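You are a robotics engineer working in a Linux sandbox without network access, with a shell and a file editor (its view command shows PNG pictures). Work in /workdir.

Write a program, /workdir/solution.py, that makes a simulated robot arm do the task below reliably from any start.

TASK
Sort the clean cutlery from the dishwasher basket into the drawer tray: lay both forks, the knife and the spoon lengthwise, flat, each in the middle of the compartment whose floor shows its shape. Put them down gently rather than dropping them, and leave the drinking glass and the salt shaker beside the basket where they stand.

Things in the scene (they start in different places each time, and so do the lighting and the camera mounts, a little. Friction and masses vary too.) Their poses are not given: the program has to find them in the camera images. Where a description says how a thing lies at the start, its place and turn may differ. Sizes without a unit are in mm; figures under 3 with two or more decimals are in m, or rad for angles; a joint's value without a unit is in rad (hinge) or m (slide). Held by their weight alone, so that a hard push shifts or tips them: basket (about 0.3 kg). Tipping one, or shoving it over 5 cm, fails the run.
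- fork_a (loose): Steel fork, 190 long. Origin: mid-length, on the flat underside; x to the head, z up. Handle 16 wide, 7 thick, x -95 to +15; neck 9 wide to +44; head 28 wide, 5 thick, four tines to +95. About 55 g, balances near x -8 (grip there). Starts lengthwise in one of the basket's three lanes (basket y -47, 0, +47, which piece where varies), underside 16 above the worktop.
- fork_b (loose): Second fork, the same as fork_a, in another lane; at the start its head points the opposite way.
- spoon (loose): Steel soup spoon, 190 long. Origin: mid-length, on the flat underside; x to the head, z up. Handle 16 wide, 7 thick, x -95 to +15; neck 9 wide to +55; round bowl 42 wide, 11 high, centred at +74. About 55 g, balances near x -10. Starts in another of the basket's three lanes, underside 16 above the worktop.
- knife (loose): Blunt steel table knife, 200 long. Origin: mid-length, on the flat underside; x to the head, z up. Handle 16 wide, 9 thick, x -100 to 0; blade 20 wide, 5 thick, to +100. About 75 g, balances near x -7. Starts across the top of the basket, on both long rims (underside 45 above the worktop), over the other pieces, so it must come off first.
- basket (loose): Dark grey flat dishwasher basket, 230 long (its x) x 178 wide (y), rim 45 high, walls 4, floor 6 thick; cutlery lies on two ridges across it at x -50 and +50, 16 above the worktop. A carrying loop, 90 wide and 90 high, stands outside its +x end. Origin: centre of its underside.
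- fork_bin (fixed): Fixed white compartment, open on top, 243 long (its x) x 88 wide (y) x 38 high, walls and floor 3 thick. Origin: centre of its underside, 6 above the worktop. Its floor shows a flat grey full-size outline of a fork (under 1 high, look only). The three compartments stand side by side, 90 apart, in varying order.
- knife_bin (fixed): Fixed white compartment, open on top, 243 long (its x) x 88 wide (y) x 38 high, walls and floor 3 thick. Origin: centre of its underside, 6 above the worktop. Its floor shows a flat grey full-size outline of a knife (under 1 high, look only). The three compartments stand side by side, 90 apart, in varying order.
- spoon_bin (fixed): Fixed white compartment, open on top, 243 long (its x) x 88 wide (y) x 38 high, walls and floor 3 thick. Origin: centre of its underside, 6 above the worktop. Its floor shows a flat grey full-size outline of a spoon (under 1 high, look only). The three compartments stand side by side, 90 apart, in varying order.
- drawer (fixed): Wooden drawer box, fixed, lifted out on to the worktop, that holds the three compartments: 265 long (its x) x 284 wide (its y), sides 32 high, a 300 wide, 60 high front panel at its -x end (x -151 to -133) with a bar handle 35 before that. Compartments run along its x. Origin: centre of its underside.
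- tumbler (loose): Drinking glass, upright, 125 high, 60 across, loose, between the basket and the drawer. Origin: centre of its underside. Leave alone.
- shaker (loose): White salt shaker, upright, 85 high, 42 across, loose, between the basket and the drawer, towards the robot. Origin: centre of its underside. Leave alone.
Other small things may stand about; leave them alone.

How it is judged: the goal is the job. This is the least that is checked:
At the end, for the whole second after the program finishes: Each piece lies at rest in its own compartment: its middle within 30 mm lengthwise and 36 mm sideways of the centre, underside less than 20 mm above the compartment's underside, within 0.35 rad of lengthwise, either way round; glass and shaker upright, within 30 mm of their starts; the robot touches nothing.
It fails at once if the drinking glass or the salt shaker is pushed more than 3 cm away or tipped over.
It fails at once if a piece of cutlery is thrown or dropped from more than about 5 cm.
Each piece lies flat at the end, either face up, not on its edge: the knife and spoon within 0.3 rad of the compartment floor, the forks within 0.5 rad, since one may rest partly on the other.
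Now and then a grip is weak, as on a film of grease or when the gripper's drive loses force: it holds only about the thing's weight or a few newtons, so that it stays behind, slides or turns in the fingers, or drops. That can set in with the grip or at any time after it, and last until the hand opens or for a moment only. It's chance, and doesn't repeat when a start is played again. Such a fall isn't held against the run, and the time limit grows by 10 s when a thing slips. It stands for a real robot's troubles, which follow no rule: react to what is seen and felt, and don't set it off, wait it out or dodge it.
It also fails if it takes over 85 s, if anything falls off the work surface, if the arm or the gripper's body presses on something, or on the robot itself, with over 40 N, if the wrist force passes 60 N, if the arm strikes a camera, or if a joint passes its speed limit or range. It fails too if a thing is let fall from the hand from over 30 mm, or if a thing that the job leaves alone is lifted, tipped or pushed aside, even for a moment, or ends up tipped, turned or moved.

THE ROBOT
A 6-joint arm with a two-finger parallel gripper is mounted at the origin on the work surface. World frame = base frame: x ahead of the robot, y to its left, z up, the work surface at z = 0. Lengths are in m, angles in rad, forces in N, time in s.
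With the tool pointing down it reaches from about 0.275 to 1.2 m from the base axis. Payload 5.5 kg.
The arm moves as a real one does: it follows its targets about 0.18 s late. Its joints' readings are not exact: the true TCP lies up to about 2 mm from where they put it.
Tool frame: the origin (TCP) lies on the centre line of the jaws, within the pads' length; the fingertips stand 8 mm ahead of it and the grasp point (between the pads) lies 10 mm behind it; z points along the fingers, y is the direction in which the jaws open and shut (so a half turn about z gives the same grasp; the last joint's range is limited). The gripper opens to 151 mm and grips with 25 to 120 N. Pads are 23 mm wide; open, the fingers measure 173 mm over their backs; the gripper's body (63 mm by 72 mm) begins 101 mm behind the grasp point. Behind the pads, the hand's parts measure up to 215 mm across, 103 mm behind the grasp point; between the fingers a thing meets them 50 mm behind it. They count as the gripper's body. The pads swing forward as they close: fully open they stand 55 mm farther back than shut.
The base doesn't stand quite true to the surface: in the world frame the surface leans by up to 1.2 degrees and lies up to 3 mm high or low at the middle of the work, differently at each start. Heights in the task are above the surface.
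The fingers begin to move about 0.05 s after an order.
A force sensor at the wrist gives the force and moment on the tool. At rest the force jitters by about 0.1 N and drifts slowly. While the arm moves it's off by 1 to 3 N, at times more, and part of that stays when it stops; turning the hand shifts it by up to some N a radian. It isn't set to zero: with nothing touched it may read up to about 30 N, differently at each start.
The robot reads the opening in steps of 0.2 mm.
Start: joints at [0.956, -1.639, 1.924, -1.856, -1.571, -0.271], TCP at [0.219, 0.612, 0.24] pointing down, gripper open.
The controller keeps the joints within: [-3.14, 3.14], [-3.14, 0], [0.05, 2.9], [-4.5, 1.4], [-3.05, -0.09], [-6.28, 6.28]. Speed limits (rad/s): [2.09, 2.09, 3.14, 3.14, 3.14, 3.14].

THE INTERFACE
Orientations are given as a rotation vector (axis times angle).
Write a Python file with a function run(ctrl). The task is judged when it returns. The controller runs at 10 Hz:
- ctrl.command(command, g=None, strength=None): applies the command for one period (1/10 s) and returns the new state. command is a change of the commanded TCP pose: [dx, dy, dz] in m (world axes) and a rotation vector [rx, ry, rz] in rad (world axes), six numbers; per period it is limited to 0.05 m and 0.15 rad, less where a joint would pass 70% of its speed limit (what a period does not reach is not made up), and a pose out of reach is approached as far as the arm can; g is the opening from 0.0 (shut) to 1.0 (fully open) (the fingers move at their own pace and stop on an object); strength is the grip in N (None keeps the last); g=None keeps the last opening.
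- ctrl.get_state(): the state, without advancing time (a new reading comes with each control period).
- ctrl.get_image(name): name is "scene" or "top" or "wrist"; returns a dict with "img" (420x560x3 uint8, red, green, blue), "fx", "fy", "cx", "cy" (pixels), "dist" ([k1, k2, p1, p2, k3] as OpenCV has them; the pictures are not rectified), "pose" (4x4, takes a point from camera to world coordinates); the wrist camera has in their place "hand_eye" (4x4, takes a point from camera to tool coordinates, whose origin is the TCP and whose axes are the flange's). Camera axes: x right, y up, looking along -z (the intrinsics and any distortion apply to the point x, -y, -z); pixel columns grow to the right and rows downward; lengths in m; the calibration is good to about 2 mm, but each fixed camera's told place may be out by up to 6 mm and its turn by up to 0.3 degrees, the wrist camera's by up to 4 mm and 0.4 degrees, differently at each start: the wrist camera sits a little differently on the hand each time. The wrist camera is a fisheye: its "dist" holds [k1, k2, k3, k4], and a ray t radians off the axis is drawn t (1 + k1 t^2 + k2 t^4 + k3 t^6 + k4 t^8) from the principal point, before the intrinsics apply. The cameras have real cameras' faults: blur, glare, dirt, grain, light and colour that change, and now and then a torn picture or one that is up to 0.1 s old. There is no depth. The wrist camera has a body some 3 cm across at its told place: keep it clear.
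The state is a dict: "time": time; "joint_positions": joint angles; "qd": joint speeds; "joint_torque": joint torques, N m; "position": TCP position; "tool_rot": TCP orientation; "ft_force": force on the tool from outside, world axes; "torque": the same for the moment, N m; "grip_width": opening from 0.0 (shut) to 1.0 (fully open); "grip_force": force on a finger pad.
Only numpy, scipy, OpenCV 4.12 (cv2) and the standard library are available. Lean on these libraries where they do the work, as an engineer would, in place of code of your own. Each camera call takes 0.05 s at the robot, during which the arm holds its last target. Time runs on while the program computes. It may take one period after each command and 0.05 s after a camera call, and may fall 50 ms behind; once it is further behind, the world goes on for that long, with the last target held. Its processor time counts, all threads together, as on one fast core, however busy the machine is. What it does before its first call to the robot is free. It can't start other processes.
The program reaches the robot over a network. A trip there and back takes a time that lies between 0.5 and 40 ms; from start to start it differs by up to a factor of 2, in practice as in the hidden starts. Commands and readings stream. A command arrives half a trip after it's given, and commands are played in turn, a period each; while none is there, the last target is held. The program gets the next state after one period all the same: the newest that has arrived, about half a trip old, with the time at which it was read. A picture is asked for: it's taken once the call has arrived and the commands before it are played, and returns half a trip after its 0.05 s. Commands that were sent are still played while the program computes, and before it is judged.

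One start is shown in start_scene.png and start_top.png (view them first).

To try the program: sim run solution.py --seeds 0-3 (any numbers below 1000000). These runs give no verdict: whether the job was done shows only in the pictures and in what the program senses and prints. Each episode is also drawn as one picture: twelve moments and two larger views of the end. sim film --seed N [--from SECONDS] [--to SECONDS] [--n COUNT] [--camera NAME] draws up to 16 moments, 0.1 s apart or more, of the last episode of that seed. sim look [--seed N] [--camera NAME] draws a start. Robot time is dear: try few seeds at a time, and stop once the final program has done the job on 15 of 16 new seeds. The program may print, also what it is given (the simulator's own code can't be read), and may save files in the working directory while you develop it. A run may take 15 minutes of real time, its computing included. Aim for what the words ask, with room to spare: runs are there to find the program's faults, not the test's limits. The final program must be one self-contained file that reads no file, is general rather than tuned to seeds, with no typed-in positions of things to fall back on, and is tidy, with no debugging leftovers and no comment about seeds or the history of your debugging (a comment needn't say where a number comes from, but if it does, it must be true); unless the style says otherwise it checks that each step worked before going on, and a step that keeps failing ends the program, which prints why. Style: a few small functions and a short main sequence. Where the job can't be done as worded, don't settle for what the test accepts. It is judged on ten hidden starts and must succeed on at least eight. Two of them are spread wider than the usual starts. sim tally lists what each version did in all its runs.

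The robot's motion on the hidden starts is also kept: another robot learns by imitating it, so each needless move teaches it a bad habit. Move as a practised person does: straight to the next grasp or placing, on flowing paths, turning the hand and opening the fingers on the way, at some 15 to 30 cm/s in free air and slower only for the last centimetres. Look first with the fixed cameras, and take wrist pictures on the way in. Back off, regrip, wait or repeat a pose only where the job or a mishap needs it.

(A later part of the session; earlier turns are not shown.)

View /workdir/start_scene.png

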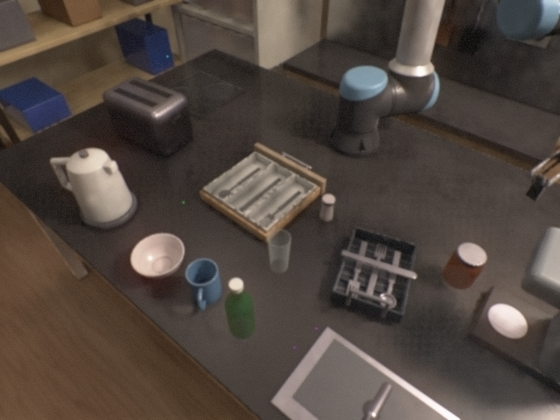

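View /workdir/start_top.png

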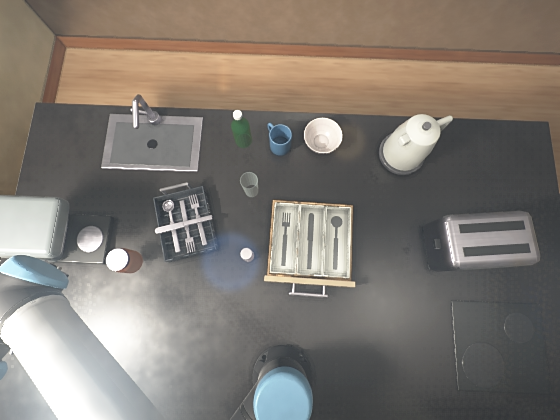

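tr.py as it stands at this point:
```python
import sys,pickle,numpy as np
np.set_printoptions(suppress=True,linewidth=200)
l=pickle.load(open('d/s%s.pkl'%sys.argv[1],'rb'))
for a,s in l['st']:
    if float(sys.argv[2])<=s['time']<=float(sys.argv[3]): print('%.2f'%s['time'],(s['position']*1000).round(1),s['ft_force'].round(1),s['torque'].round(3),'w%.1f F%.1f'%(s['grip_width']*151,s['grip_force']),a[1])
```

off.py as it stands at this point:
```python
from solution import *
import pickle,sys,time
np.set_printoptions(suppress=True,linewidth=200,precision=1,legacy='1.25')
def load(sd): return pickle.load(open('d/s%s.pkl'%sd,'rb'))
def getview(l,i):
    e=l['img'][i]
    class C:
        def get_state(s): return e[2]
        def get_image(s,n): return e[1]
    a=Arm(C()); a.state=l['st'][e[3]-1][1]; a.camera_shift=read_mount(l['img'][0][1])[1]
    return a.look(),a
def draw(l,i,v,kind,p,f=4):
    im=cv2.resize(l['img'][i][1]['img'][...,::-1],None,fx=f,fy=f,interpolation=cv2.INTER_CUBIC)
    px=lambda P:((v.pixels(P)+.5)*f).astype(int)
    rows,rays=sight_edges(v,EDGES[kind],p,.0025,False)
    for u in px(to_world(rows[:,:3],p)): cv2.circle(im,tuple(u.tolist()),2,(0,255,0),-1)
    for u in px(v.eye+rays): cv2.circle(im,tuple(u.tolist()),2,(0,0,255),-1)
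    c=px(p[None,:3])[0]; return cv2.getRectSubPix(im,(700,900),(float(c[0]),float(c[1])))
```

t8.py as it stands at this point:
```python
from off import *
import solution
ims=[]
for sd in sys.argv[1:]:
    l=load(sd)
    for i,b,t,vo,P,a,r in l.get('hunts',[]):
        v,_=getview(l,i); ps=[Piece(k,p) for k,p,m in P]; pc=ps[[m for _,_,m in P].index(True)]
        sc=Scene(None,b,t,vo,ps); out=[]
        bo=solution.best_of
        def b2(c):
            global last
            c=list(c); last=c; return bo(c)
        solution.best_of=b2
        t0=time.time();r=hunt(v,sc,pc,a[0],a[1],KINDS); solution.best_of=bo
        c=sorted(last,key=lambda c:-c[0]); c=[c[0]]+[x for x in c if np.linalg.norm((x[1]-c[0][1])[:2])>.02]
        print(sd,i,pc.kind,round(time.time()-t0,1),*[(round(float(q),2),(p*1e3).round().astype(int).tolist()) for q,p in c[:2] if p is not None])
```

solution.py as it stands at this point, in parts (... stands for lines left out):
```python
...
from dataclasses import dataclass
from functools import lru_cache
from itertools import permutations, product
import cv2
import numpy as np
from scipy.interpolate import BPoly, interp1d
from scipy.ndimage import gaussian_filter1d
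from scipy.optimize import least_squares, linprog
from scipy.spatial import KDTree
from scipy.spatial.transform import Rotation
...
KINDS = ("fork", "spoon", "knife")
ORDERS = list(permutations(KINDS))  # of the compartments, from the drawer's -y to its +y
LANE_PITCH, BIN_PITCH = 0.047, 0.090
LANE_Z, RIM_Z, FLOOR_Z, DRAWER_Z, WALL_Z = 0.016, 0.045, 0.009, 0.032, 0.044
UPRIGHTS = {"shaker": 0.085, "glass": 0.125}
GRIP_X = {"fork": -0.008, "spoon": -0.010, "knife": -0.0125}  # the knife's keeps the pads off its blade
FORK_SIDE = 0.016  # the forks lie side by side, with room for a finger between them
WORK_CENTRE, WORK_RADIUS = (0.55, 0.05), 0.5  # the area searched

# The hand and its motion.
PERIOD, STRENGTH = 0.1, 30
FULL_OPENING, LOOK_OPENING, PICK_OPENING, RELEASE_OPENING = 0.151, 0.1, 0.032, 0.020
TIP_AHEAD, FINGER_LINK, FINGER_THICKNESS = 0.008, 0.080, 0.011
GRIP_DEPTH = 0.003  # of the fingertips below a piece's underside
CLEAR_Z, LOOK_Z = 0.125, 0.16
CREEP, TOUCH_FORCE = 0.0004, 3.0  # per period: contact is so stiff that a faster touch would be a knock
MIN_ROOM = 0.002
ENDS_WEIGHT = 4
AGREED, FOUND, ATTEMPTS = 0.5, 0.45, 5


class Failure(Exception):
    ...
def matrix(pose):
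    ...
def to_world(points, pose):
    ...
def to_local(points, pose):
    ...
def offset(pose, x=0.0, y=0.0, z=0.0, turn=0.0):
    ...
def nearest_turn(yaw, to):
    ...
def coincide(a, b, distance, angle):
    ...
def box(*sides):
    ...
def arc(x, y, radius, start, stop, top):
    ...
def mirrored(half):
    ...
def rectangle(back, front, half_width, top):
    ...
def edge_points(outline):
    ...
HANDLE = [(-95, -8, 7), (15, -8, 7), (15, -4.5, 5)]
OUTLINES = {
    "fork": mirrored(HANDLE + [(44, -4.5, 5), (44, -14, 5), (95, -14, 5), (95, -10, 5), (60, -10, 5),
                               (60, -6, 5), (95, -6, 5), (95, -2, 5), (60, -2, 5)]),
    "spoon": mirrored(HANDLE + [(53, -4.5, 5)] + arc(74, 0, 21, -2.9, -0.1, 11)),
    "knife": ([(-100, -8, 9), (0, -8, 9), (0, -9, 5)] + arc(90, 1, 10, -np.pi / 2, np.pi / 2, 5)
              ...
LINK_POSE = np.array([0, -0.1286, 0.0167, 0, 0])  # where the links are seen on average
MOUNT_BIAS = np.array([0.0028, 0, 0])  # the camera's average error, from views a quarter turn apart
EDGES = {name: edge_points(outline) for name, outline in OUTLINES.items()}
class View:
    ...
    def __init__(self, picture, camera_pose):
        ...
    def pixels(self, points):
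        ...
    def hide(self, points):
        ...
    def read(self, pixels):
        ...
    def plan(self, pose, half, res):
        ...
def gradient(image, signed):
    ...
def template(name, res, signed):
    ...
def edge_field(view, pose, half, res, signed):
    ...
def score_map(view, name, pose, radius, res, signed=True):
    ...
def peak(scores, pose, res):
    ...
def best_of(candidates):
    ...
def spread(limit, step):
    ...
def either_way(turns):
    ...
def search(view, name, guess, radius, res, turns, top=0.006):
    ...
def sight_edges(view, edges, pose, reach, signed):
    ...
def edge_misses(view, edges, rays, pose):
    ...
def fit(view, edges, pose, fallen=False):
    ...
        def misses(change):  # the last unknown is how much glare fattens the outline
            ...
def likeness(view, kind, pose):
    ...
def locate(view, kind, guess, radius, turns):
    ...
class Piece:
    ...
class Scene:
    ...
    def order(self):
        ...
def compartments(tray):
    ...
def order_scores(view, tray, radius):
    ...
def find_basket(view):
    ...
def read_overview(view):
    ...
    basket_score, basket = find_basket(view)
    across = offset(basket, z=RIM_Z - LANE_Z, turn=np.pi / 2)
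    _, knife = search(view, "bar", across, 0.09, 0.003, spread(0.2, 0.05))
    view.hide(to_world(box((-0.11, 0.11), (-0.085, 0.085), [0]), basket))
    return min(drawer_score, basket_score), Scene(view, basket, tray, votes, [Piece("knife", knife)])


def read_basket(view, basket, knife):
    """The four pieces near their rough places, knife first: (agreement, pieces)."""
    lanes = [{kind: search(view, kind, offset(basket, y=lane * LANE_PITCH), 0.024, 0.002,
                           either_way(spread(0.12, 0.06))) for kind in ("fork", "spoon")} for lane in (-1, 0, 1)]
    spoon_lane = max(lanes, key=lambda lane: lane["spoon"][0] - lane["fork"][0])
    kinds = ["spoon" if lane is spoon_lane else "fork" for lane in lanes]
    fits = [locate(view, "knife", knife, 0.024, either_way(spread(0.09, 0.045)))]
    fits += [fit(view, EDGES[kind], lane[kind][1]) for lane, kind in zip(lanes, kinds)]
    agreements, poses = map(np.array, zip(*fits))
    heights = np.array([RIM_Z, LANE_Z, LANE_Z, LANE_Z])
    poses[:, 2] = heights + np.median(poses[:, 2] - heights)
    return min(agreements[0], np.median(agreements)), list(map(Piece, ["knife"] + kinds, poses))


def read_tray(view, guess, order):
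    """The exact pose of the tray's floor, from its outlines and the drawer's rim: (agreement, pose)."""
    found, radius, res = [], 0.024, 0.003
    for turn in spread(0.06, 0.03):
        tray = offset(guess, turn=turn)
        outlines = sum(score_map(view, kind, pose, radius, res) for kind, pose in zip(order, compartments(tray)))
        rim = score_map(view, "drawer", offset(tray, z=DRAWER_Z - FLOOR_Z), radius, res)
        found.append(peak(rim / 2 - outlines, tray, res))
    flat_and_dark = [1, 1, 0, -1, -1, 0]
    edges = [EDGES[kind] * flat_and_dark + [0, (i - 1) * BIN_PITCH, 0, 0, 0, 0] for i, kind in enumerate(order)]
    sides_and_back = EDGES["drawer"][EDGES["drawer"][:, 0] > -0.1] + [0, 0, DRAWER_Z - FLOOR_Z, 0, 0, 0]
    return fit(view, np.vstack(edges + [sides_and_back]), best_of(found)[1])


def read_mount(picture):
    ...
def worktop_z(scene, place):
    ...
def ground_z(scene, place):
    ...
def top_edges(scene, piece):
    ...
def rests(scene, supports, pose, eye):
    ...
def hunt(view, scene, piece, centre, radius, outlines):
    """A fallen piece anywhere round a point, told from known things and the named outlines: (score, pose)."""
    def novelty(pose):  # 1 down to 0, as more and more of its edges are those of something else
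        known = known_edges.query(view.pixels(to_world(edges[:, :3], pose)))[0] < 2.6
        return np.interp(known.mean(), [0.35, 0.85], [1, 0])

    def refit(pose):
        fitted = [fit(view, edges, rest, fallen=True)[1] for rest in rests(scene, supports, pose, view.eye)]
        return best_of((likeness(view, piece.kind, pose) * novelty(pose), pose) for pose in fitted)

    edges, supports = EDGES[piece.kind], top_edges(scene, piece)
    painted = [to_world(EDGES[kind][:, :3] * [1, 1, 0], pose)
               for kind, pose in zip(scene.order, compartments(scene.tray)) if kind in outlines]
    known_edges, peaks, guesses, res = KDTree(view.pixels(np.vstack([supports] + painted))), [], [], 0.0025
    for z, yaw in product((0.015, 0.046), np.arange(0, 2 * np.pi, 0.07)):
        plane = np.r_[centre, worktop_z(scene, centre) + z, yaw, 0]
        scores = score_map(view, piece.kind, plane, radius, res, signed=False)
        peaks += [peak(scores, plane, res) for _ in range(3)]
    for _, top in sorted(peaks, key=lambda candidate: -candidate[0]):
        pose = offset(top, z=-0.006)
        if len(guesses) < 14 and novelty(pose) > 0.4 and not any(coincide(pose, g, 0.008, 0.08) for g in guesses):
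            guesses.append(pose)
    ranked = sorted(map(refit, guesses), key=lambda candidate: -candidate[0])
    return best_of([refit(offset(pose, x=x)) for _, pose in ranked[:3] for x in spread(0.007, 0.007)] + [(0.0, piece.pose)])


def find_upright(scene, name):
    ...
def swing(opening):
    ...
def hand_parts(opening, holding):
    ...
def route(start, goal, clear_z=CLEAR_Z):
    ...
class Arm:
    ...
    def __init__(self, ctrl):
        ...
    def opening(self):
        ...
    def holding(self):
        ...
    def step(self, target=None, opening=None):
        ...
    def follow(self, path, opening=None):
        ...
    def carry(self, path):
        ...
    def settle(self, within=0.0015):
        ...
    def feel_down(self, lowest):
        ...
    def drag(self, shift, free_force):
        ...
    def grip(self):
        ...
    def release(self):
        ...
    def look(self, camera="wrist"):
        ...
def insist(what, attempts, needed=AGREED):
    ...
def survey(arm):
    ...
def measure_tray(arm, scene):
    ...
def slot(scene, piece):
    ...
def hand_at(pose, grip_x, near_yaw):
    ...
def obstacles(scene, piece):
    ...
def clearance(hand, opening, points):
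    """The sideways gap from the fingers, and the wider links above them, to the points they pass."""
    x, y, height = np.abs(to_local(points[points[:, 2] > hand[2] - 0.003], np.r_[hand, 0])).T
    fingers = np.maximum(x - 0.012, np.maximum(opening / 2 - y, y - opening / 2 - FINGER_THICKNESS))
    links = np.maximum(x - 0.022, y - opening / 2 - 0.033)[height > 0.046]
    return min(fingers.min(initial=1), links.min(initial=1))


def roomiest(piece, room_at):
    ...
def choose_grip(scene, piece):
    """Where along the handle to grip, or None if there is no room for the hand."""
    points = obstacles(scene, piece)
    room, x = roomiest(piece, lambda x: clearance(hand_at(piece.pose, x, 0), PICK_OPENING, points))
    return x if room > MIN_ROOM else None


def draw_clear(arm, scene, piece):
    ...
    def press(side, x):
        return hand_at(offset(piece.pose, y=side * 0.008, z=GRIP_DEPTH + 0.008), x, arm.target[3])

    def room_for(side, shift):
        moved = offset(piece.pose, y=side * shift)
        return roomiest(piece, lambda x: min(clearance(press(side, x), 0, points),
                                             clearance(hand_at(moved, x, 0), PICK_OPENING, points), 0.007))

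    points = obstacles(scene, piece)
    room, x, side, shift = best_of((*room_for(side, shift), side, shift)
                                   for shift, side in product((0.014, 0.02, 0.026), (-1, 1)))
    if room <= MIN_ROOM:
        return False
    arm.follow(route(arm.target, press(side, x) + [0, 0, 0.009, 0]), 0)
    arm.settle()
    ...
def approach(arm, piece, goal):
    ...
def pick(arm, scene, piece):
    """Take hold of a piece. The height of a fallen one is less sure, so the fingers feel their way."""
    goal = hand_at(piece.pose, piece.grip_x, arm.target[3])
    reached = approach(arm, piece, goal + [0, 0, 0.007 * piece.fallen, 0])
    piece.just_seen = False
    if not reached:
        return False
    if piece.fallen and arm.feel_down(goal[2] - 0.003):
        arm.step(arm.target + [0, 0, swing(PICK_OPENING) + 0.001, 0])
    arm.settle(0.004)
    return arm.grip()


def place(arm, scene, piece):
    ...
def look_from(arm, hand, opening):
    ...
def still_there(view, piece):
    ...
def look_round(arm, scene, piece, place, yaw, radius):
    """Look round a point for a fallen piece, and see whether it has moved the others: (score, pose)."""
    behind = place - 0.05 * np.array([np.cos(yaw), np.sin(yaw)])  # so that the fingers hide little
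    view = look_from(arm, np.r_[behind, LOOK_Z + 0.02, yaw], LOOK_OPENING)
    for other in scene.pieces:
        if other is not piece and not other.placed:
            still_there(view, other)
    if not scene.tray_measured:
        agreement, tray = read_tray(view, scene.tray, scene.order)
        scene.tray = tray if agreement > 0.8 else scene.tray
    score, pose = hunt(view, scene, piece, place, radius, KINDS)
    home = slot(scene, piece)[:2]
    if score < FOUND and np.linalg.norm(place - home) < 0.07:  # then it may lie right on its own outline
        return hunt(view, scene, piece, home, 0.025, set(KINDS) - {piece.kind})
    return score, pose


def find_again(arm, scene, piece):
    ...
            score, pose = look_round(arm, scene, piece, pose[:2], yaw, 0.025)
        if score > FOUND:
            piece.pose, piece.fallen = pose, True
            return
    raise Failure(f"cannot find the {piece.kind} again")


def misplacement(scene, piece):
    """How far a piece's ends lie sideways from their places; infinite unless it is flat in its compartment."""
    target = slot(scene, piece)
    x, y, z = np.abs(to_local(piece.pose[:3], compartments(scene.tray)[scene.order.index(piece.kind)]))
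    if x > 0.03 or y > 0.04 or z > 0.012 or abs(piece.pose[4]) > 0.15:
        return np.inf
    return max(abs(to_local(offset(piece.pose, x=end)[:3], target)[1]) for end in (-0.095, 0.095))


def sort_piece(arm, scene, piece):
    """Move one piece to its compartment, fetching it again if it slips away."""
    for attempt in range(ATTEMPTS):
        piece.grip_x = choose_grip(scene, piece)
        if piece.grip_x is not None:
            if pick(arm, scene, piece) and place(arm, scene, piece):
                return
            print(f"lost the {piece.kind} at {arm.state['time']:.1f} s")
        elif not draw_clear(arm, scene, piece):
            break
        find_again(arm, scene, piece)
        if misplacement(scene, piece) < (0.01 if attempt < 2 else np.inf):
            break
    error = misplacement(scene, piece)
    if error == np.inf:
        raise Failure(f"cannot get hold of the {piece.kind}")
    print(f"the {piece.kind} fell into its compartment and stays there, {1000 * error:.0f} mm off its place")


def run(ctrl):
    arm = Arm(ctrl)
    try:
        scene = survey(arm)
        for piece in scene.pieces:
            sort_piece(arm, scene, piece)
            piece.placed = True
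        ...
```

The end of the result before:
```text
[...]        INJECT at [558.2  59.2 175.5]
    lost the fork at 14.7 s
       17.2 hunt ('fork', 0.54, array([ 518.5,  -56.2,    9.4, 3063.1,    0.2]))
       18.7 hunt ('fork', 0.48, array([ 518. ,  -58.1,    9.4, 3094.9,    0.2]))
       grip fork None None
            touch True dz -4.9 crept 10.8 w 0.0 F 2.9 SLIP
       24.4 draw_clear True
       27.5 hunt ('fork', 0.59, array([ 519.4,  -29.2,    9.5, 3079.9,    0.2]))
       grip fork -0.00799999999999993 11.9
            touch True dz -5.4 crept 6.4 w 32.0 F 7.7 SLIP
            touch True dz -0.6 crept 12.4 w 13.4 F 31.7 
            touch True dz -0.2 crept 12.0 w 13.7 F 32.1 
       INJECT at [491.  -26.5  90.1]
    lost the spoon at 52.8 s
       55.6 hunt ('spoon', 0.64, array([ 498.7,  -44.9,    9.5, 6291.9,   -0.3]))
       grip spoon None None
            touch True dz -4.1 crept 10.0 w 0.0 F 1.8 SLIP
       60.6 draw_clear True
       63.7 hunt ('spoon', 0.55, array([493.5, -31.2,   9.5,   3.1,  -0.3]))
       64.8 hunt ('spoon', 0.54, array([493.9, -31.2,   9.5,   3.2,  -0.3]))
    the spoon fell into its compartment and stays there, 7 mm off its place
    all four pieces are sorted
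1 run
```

```bash
cd /workdir; python3 -c "
import cv2,numpy as np,pickle
m=cv2.imread('m.png'); t=[m[r*462:(r+1)*462,c*616:(c+1)*616] for r in range(m.shape[0]//462) for c in range(3)]
k=[0,1,2,3,4,5,6,8,9,11]; t=[t[i] for i in k]
l=pickle.load(open('d/s18.pkl','rb'))['img']; t+=[cv2.resize(l[i][1]['img'][...,::-1],(616,462)) for i in (1,2)]
cv2.imwrite('m.png',np.vstack([np.hstack(t[i:i+3]) for i in range(0,12,3)]))"; python3 tr.py 16 12 13.2; python3 tr.py 18 32 33;python3 tr.py 18 50.2 51.2; python3 tr.py 18 59 60; ls -t pics | head -8
```

View /workdir/m.png

```text
12.01 [469.3  28.5  56.1] [ 7.2 -2.2  9.1] [-0.349 -0.256  0.214] w32.0 F0.0 None
12.11 [469.3  28.5  55.6] [ 7.2 -1.9  9.4] [-0.349 -0.25   0.216] w32.0 F0.0 None
12.21 [469.3  28.5  55.3] [ 7.2 -1.8  9.6] [-0.352 -0.253  0.208] w32.0 F0.0 None
12.31 [469.3  28.5  54.8] [ 7.2 -1.9  9.4] [-0.35  -0.258  0.217] w32.0 F0.0 None
12.41 [469.3  28.5  54.5] [ 6.9 -1.9  9.5] [-0.345 -0.257  0.21 ] w32.0 F0.0 None
12.51 [469.3  28.5  54.1] [ 7.2 -2.1  9.5] [-0.349 -0.261  0.207] w32.0 F0.0 None
12.61 [469.3  28.5  53.6] [ 6.8 -1.9  9.1] [-0.346 -0.256  0.216] w32.0 F0.0 None
12.71 [469.3  28.5  53.3] [ 7.1 -1.8  9.9] [-0.302 -0.189  0.215] w32.0 F0.5 None
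12.81 [469.4  28.5  53.1] [ 2.  -1.2 20.8] [0.197 1.974 0.282] w32.0 F5.8 None
12.91 [469.4  28.5  52.9] [-2.4 -0.2 29.5] [0.649 3.888 0.343] w32.0 F10.2 None
13.01 [469.3  28.6  53.3] [ 3.4  3.1 15.8] [1.796 1.347 0.202] w30.5 F3.4 0.0
32.09 [451.5 189.4  20.1] [ -6.9 -14.4   1.7] [ 0.05  -0.003  0.472] w16.4 F0.9 0.0
32.19 [451.9 189.5  20.4] [ -9.1 -13.6   9.3] [-0.106  0.907  0.47 ] w13.9 F29.7 0.0
32.29 [451.9 189.5  20.3] [ -6.7 -13.2   4.6] [-0.079 -0.09   0.475] w13.9 F30.1 None
32.39 [451.5 189.4  21. ] [ -6.7 -13.1  -0.2] [-0.004  0.046  0.465] w15.4 F8.2 None
32.49 [451.3 189.4  24.7] [ -6.9 -13.4  -0.7] [0.014 0.021 0.469] w15.4 F6.8 None
32.59 [451.3 189.4  32.7] [ -6.8 -13.1  -1.4] [0.003 0.01  0.464] w15.4 F6.0 None
32.69 [451.5 189.5  45.5] [ -7.  -13.3   0.2] [0.    0.025 0.455] w8.4 F0.0 None
32.79 [451.8 189.5  62.6] [ -6.5 -12.4   0.8] [-0.003  0.046  0.46 ] w0.0 F0.0 None
32.89 [452.2 189.5  77.4] [ -7.2 -13.6   2. ] [-0.004  0.     0.467] w0.0 F0.0 None
32.99 [451.9 189.5  86.7] [ -6.7 -13.5   0.4] [0.004 0.037 0.459] w0.0 F0.0 None
50.26 [561.  -17.1 183.9] [ -7.3 -13.9   0.4] [-0.005  0.026  0.476] w13.7 F30.0 None
50.36 [571.8 -44.4 182.4] [ -7.  -12.7   0. ] [0.002 0.03  0.478] w13.7 F30.0 None
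50.46 [582.5 -71.5 179.8] [ -5.5 -13.5   0.9] [-0.011  0.022  0.494] w13.7 F30.0 None
50.56 [593.2 -98.5 176.1] [ -6.6 -13.9   0.7] [-0.003  0.026  0.486] w13.7 F30.0 None
50.66 [ 603.6 -125.   170.8] [ -7.2 -13.4   1.1] [-0.016  0.027  0.488] w14.2 F23.7 0.16
50.76 [ 613.7 -150.6  163.3] [ -7.2 -13.4   1.2] [-0.089  0.013  0.5  ] w24.1 F0.0 None
50.86 [ 622.7 -173.4  152.3] [ -6.1 -14.2   0.8] [-0.315 -0.148  0.507] w24.8 F0.0 0.6622516556291391
50.96 [ 627.1 -187.8  143. ] [ -6.3 -15.9  -0. ] [-0.268 -0.136  0.507] w39.7 F0.0 0.6622516556291391
51.06 [ 626.6 -194.1  141. ] [ -5.9 -13.9   0.2] [-0.104 -0.109  0.5  ] w55.9 F0.0 0.6622516556291391
51.16 [ 621.9 -196.8  144.3] [ -5.8 -13.5   1. ] [-0.031 -0.075  0.487] w71.8 F0.0 0.6622516556291391
59.09 [ 614.3 -187.5   18.4] [ -7.5 -13.5   0.9] [0.007 0.044 0.503] w31.5 F0.0 0.0
59.19 [ 614.6 -187.3   19.4] [-8.1 -8.   8.7] [2.142 0.254 0.545] w16.4 F3.7 0.0
59.29 [ 614.6 -187.4   19.9] [ -7.2 -11.6   4.3] [ 0.721 -0.     0.512] w1.0 F1.5 0.0
59.39 [ 614.5 -187.5   19.9] [ -6.4 -12.5   2.1] [ 0.299 -0.261  0.507] w0.0 F0.6 0.0
59.49 [ 614.5 -187.5   19.9] [ -6.6 -12.8   1.8] [ 0.195 -0.233  0.497] w0.0 F0.4 0.0
59.59 [ 614.5 -187.6   20. ] [ -6.5 -13.1   1.8] [ 0.162 -0.234  0.503] w0.0 F0.4 0.0
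59.69 [ 614.5 -187.6   20. ] [ -6.5 -13.1   1.3] [ 0.077 -0.158  0.5  ] w0.0 F0.2 None
59.79 [ 614.2 -187.5   20.8] [ -7.2 -13.8   0.7] [0.001 0.027 0.503] w0.0 F0.0 None
59.89 [ 614.2 -187.5   24.6] [ -7.1 -13.1   0.5] [0.003 0.033 0.506] w0.0 F0.0 None
59.99 [ 614.2 -187.5   32.6] [ -6.9 -12.7   0.5] [0.005 0.039 0.494] w0.0 F0.0 None
film_47_10.png
film_46_19.png
film_46_18.png
film_44_17.png
film_44_16.png
film_42_16.png
film_42_15.png
film_42_14.png
```

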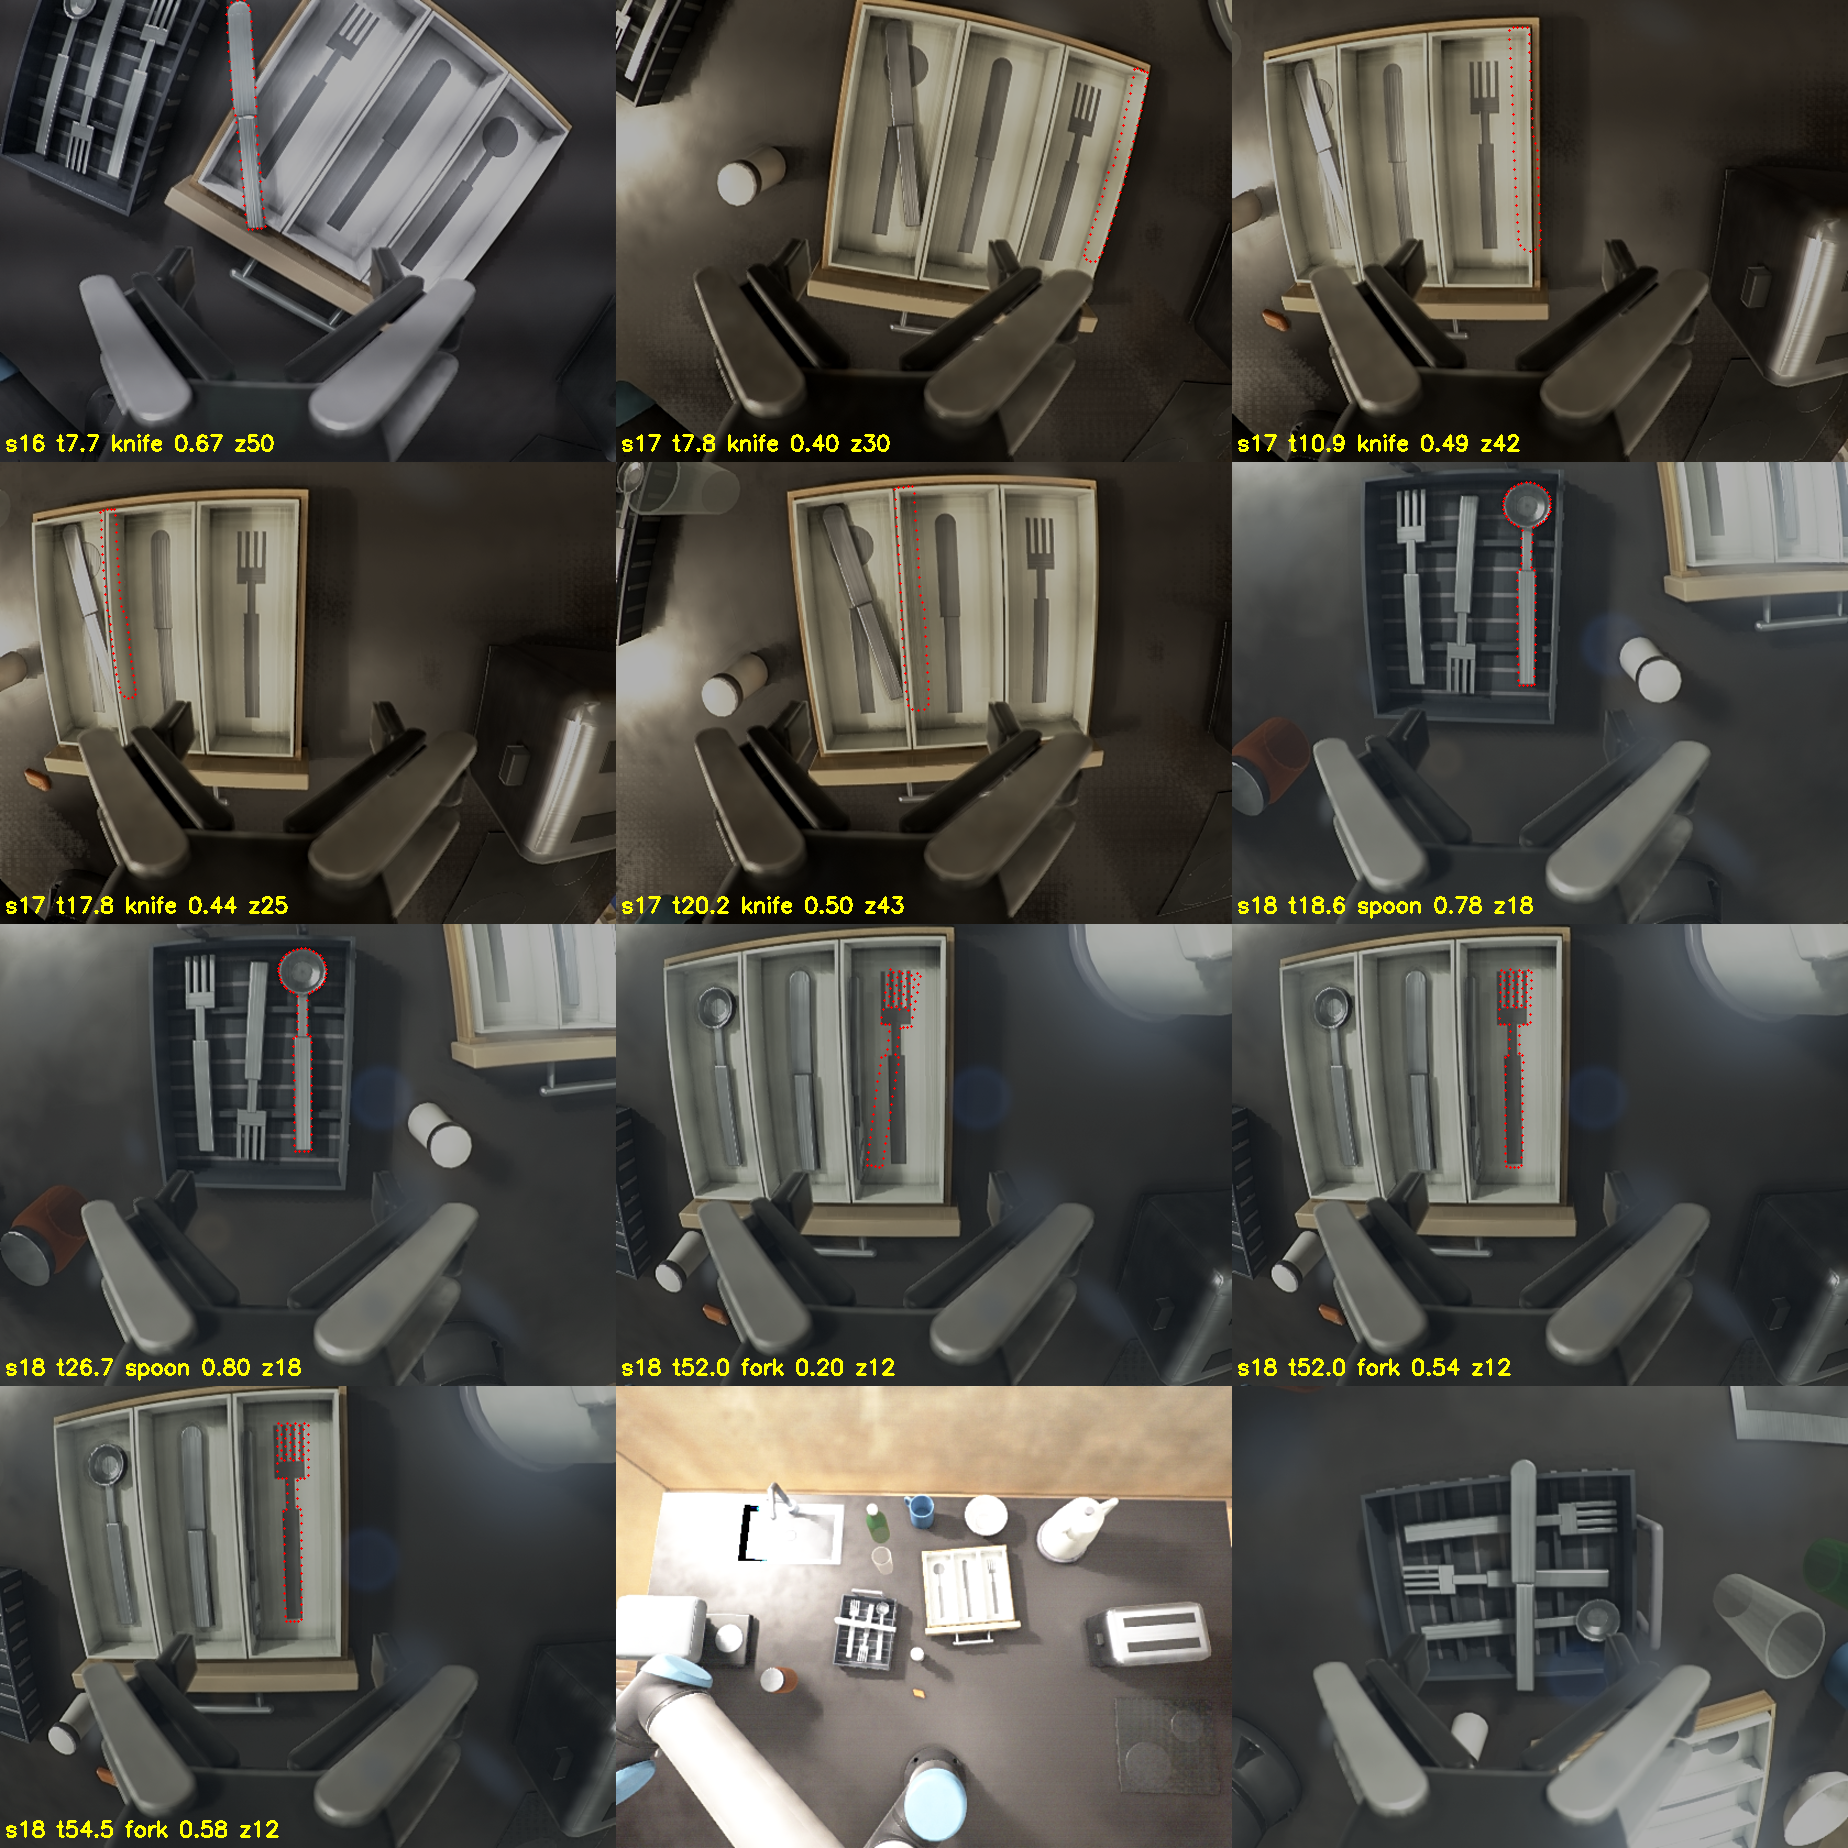

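```bash
cd /workdir; cat > t9.py <<'E'
from off import *
for sd in (18,):
    l=load(sd); e=l['img'][1][1]; _,sc=read_overview(View(e,e['pose'])); v,_=getview(l,2)
    q,P=read_basket(v,sc.basket,sc.pieces[0].pose); sc.pieces=P
    sc.basket=np.mean([np.r_[p.pose[:3], nearest_turn(p.pose[3], sc.basket[3]), 0] for p in P[1:]], axis=0)
    print(sc.basket*1e3,sc.tray*1e3); 
    for p in P: print(p.kind,p.pose*1e3,to_local(p.pose[:3],sc.basket)*1e3)
    P[0].pose=sc.tray
    for p in P[1:]:
        pts=top_edges(sc,p); h=hand_at(p.pose,GRIP_X[p.kind],0); c=np.array([clearance(h,PICK_OPENING,x[None]) for x in pts]); print(c.min()*1e3,to_local(pts[c.argmin()],np.r_[h,0])*1e3)
    im=cv2.resize(l['img'][2][1]['img'][...,::-1],None,fx=2,fy=2)
    for u in (v.pixels(top_edges(sc,P[0]))*2+1).astype(int): cv2.circle(im,tuple(u.tolist()),1,(0,0,255),-1)
l=load(17); i,b,t,vo,P,a,r=l['hunts'][0]; v,_=getview(l,i); ps=[Piece(k,p) for k,p,m in P]; sc=Scene(None,b,t,vo,ps)
c=compartments(t)[2]; r=hunt(v,sc,ps[0],c[:2],.03,KINDS); print(r[0],r[1]*1e3)
cv2.imwrite('m.png',np.hstack([im,draw(l,i,v,'knife',r[1])[:840]]))
E
python3 t9.py
```

View /workdir/m.png

```text
[458.4 237.6  18.  -72.2   0. ] [609.4 -89.7   9.   80.    0. ]
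knife [ 474.1  235.6   47.  1430.     0. ] [15.7 -0.9 29. ]
spoon [456.7 198.6  18.  -35.9   0. ] [  1.1 -39.    0. ]
fork [ 453.2  232.9   18.  3016.4    0. ] [-4.9 -5.1  0. ]
fork [465.4 281.3  18.  -55.5   0. ] [ 3.8 44.1  0. ]
-1.0849181080507462 [ 7.2 25.9  2. ]
-2.2198838659046976 [  8.2 -24.8   2. ]
13.115213937654799 [-14.  -40.1   2. ]
0.6225662665601523 [499.1 -61.    8.6 348.5  -7.8]
```

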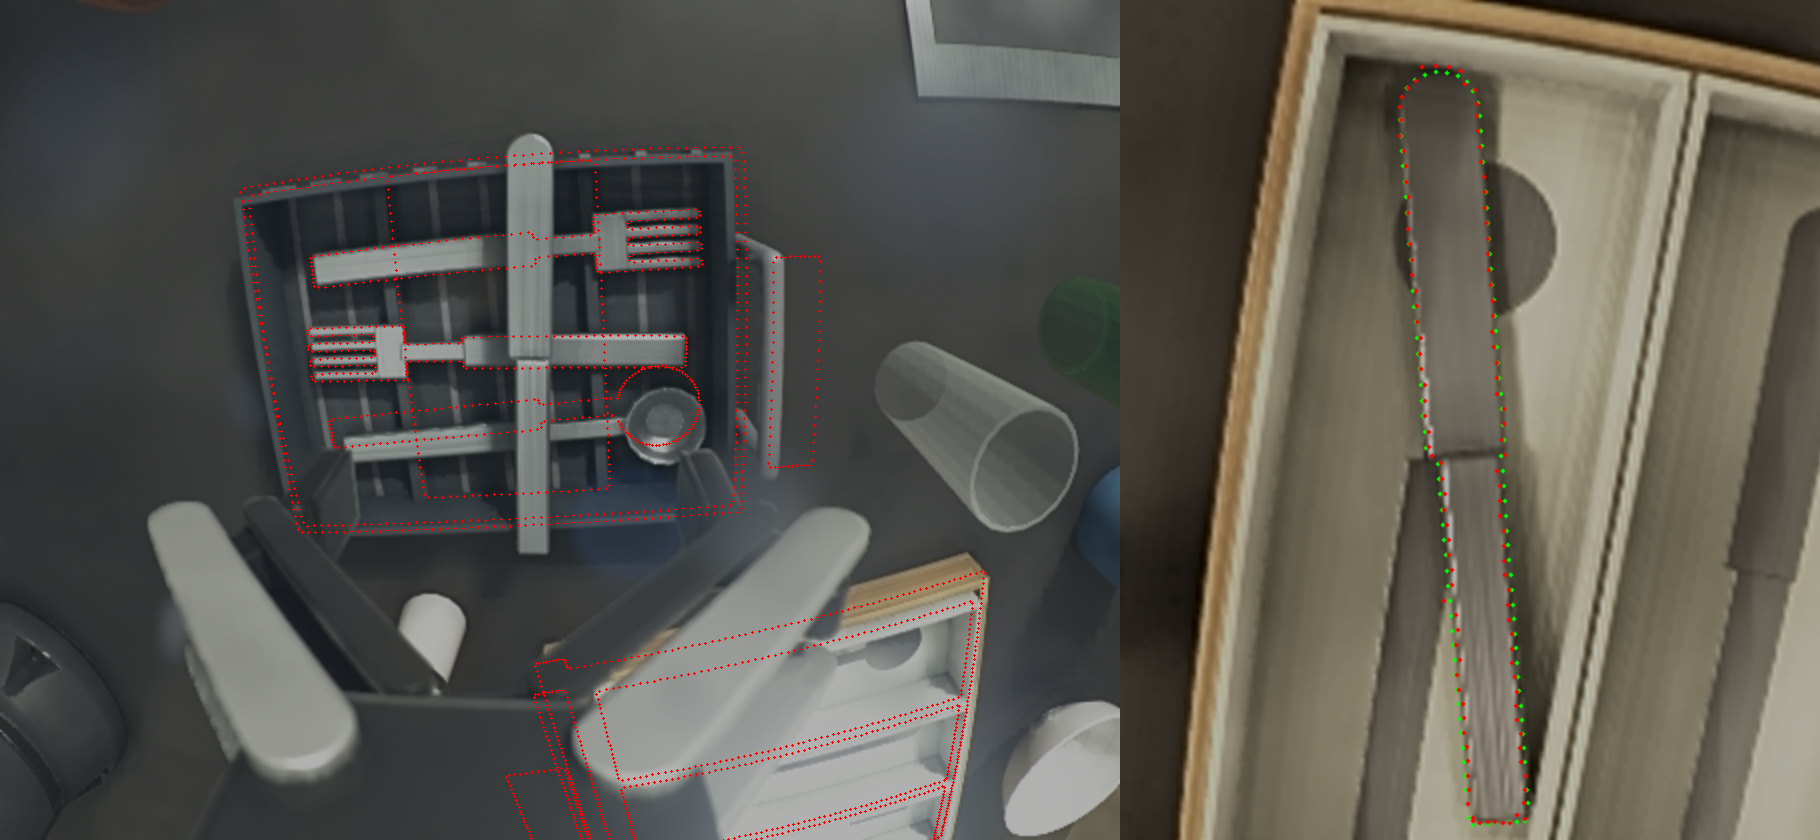

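```bash
cd /workdir; python3 - <<'E'
s=open('solution.py').read()
def rep(a,b):
    global s
    assert s.count(a)==1,a
    s=s.replace(a,b)
def between(a,b,new):
    global s
    i=s.index(a);j=s.index(b,i); s=s[:i]+new+s[j:]
between("def read_basket(","def read_tray(",'''def lanes(basket):
    return [offset(basket, y=side * LANE_PITCH) for side in (-1, 0, 1)]


def read_basket(view, basket, knife):
    """The four pieces near their rough places, knife first: (agreement, pieces)."""
    fits = [locate(view, "knife", knife, 0.03, either_way(spread(0.09, 0.045)))]
    view.hide(to_world(EDGES["knife"][:, :3], fits[0][1]))
    _, basket = best_of(peak(sum(score_map(view, "bar", lane, 0.03, 0.003) for lane in lanes(pose)), pose, 0.003)
                        for pose in (offset(basket, turn=turn) for turn in spread(0.08, 0.04)))
    found = [{kind: search(view, kind, lane, 0.02, 0.002, either_way(spread(0.1, 0.05))) for kind in ("fork", "spoon")}
             for lane in lanes(basket)]
    spoon_lane = max(found, key=lambda lane: lane["spoon"][0] - lane["fork"][0])
    kinds = ["spoon" if lane is spoon_lane else "fork" for lane in found]
    fits += [fit(view, EDGES[kind], lane[kind][1]) for lane, kind in zip(found, kinds)]
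    agreements, poses = map(np.array, zip(*fits))
    heights = np.array([RIM_Z, LANE_Z, LANE_Z, LANE_Z])
    poses[:, 2] = heights + np.median(poses[:, 2] - heights)
    return min(agreements[0], np.median(agreements)), list(map(Piece, ["knife"] + kinds, poses))


''')
rep("0.151, 0.1, 0.032","0.151, 0.13, 0.032")
rep("CLEAR_Z, LOOK_Z = 0.125, 0.16","CLEAR_Z, LOOK_Z = 0.125, 0.18")
rep("LOOK_Z + 0.02, yaw","LOOK_Z, yaw")
rep('''    known_edges, peaks''','''    painted += [to_world(EDGES["bin"][:, :3] * [1, 1, 0], pose) for pose in compartments(scene.tray)]
    known_edges, peaks''')
rep("len(guesses) < 14","len(guesses) < 20")
rep('''points[:, 2] > hand[2] - 0.003], np.r_[hand, 0])).T
    fingers = np.maximum(x - 0.012, np.maximum(opening / 2 - y, y - opening / 2 - FINGER_THICKNESS))''','''points[:, 2] > hand[2] - TIP_AHEAD - 0.003], np.r_[hand, 0])).T
    fingers = np.maximum(x - 0.012, y - opening / 2 - FINGER_THICKNESS)''')
rep('''    points = obstacles(scene, piece)
    room, x = roomiest''','''    if not any(other.fallen for other in scene.pieces):
        return GRIP_X[piece.kind]
    points = obstacles(scene, piece)
    room, x = roomiest''')
rep('''        arm.step(arm.target + [0, 0, swing(PICK_OPENING) + 0.001, 0])
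''','''        arm.follow([arm.target + [0, 0, swing(PICK_OPENING) + 0.001, 0]] * 3)  # the pads come forward as they shut
''')
between("def misplacement(","def run(",'''def misplacement(scene, piece):
    """How far a piece's ends lie sideways from their places; infinite unless it is flat in its compartment."""
    centre = compartments(scene.tray)[scene.order.index(piece.kind)]
    x, y, z = np.abs(to_local(piece.pose[:3], centre))
    may_be_the_outline = coincide(piece.pose, centre, 0.004, 0.04)  # only a grip can tell
    if x > 0.03 or y > 0.04 or z > 0.012 or abs(piece.pose[4]) > 0.15 or may_be_the_outline:
        return np.inf
    return max(abs(to_local(offset(piece.pose, x=end)[:3], slot(scene, piece))[1]) for end in (-0.095, 0.095))


def sort_piece(arm, scene, piece):
    """Move one piece to its compartment, fetching it again if it slips away."""
    for _ in range(ATTEMPTS):
        piece.grip_x = choose_grip(scene, piece)
        if piece.grip_x is not None:
            if pick(arm, scene, piece) and place(arm, scene, piece):
                return
            print(f"lost the {piece.kind} at {arm.state['time']:.1f} s")
        elif not draw_clear(arm, scene, piece):
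            break
        find_again(arm, scene, piece)
        if misplacement(scene, piece) < 0.01:
            break
    error = misplacement(scene, piece)
    if error == np.inf:
        raise Failure(f"cannot get hold of the {piece.kind}")
    print(f"the {piece.kind} fell into its compartment and stays there, {1000 * error:.0f} mm off its place")


''')
open('solution.py','w').write(s)
E
cat > t9.py <<'E'
from off import *
import solution
fit0=solution.fit; F=[]
def f(*a,**k):
    r=fit0(*a,**k); F.append(r); return r
solution.fit=f
for sd in list(range(1,20)):
    l=load(sd); e=l['img'][1][1]; _,sc=read_overview(View(e,e['pose'])); v,_=getview(l,2); F.clear(); t=time.time()
    q,P=read_basket(v,sc.basket,sc.pieces[0].pose); t=time.time()-t
    b=np.mean([np.r_[p.pose[:3], nearest_turn(p.pose[3], sc.basket[3]), 0] for p in P[1:]], axis=0)
    print(sd,'%.2f'%t,'top',to_local(sc.basket[:3],b)[:2]*1e3,'knife',to_local(sc.pieces[0].pose[:3],P[0].pose)[:2]*1e3,[round(x[0],2) for x in F],np.array([x[1][2]-p.pose[2] for x,p in zip(F,P)])*1e3,*[(to_local(p.pose[:3],b)[:2]*1e3).round() for p in P[1:]])
E
python3 t9.py; python3 t8.py 17 10 19 | cut -c1-120
```

```text
1 0.25 top [-1.  9.] knife [-1.   1.8] [0.98, 0.88, 0.91, 0.92] [-0.5  0.6  0.1 -0.1] [ -2. -47.] [ 3. -1.] [-1. 48.]
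2 0.22 top [8.6 6.9] knife [-8.2 -3.8] [0.88, 0.91, 0.91, 0.99] [ 0.4  0.1 -1.9 -0.1] [  4. -47.] [-3. -0.] [-1. 47.]
3 0.25 top [ 3.2 -1.3] knife [3.2 0.8] [0.93, 0.93, 0.9, 0.99] [ 0.8 -0.8 10.4 -4.2] [ -6. -48.] [5. 1.] [ 1. 46.]
4 0.23 top [-3.  -0.3] knife [8.2 7. ] [0.91, 0.79, 0.86, 0.93] [ 0.4 -0.5 -0.4  0.7] [  0. -48.] [4. 0.] [-4. 48.]
5 0.23 top [-1.2 -1.2] knife [6.7 0.6] [0.85, 0.83, 0.9, 0.94] [ 0.1 -0.7 -0.1  2.2] [ -2. -48.] [-2.  1.] [ 4. 47.]
6 0.23 top [-3.6  2. ] knife [8.3 3.8] [0.92, 0.92, 0.89, 0.99] [ 2.7 -0.4 -0.4  0.4] [  7. -47.] [ 3. -2.] [-10.  49.]
7 0.21 top [-8.2  1.9] knife [-9.9  4.9] [0.97, 0.92, 0.86, 0.99] [ 0.6  1.1 -0.6 -1.5] [ -4. -46.] [ 7. -1.] [-3. 47.]
8 0.19 top [ 5.9 -4.3] knife [-14.7   4.8] [0.98, 0.94, 0.99, 1.0] [ 0.3  0.  -0.  -0.2] [ 10. -47.] [-6.  0.] [-5. 47.]
9 0.24 top [-2.3  3.2] knife [-9.5 -3.7] [0.96, 0.84, 0.83, 0.8] [ 1.7 -1.2  1.2 -2.2] [  9. -48.] [-4. -0.] [-5. 48.]
10 0.23 top [-5.7  0.5] knife [ 7.4 -0.3] [0.86, 0.89, 0.95, 0.99] [ 2.   0.1 -0.2 -0.1] [ -1. -49.] [-1.  2.] [ 3. 47.]
11 0.23 top [-2.9 -5.7] knife [-19.7   8.2] [0.92, 0.86, 0.8, 0.92] [ 2.3 10.4 -2.3 -2.9] [ -9. -44.] [ 7. -1.] [ 2. 45.]
12 0.23 top [0.3 1.7] knife [-8.8 -0.2] [1.0, 0.87, 0.97, 0.89] [-0.2  0.4 -0.4  0.2] [ -1. -48.] [9. 2.] [-7. 47.]
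13 0.25 top [2.  1.7] knife [-9.  -0.3] [0.95, 0.79, 0.92, 0.8] [ 0.7 -0.3  0.3 -1.8] [ -5. -48.] [11.  1.] [-6. 46.]
14 0.23 top [-6.3  7.2] knife [-7.4  5.2] [0.98, 0.91, 0.69, 0.86] [ 0.9  0.9 -3.6 -0.9] [  1. -47.] [-2. -1.] [ 1. 48.]
15 0.24 top [-26.4   4.4] knife [-6.6  2.8] [0.92, 0.77, 0.91, 0.97] [ 0.8 -0.8 -0.6  0.6] [ -1. -49.] [-1.  1.] [ 2. 48.]
16 0.24 top [-5.4 -2.2] knife [-15.1   5.8] [0.88, 0.89, 0.9, 0.95] [ 0.4  0.1 -0.1 -1.7] [  5. -49.] [-5.  1.] [-0. 47.]
17 0.24 top [-4.4  0.5] knife [-8.2 12.8] [0.83, 0.95, 0.84, 0.99] [-0.1 17.7  0.1 -0.9] [ -4. -42.] [ 9. -4.] [-5. 46.]
18 0.24 top [ 3.3 -3.4] knife [-9.7  0. ] [0.93, 0.93, 1.0, 0.89] [ 1.  26.6 -1.  -3.8] [  1. -40.] [-5. -5.] [ 4. 45.]
19 0.22 top [0.7 5.9] knife [-7.8 -2.1] [0.95, 0.77, 0.9, 0.84] [ 2.  -1.2  0.4 -0.4] [ -1. -48.] [-1.  1.] [ 2. 47.]
17 3 knife 2.3 (0.62, [499, -61, 9, 349, -8]) (0.46, [487, -135, 8, 1, -3])
17 4 knife 1.2 (0.49, [521, -271, 42, 3279, 0]) (0.0, [613, 263, 49, 1215, 0])
17 5 knife 2.5 (0.41, [494, -223, 6, 80, -5]) (0.35, [511, -199, 23, 3232, 187])
17 6 knife 1.4 (0.5, [505, -107, 43, 3241, 0]) (0.41, [501, -72, 9, 3347, 6])
10 5 fork 2.5 (0.54, [519, -56, 9, 3063, 0]) (0.0, [567, 150, 17, 2798, 0])
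10 6 fork 1.5 (0.48, [518, -58, 9, 3095, 0]) (0.0, [567, 150, 17, 2798, 0])
10 7 fork 2.9 (0.59, [519, -29, 9, 3080, 0]) (0.0, [518, -58, 9, 3095, 0])
10 10 spoon 2.3 (0.64, [499, -45, 9, 6292, 0]) (0.0, [606, 237, 17, -416, 0])
10 11 spoon 2.3 (0.55, [494, -31, 9, 3, 0])
10 12 spoon 1.2 (0.54, [494, -31, 9, 3, 0])
19 5 fork 2.5 (0.73, [465, 242, 0, 207, 0]) (0.28, [444, 332, 19, 3468, -54])
19 6 fork 2.6 (0.77, [469, 223, 0, 202, 0])
19 8 fork 2.7 (0.51, [466, 97, 9, 3234, 0]) (0.2, [465, 53, 16, 132, 0])
19 9 fork 1.2 (0.51, [465, 97, 9, 3236, 0]) (0.0, [444, 349, 16, 3462, 0])
```

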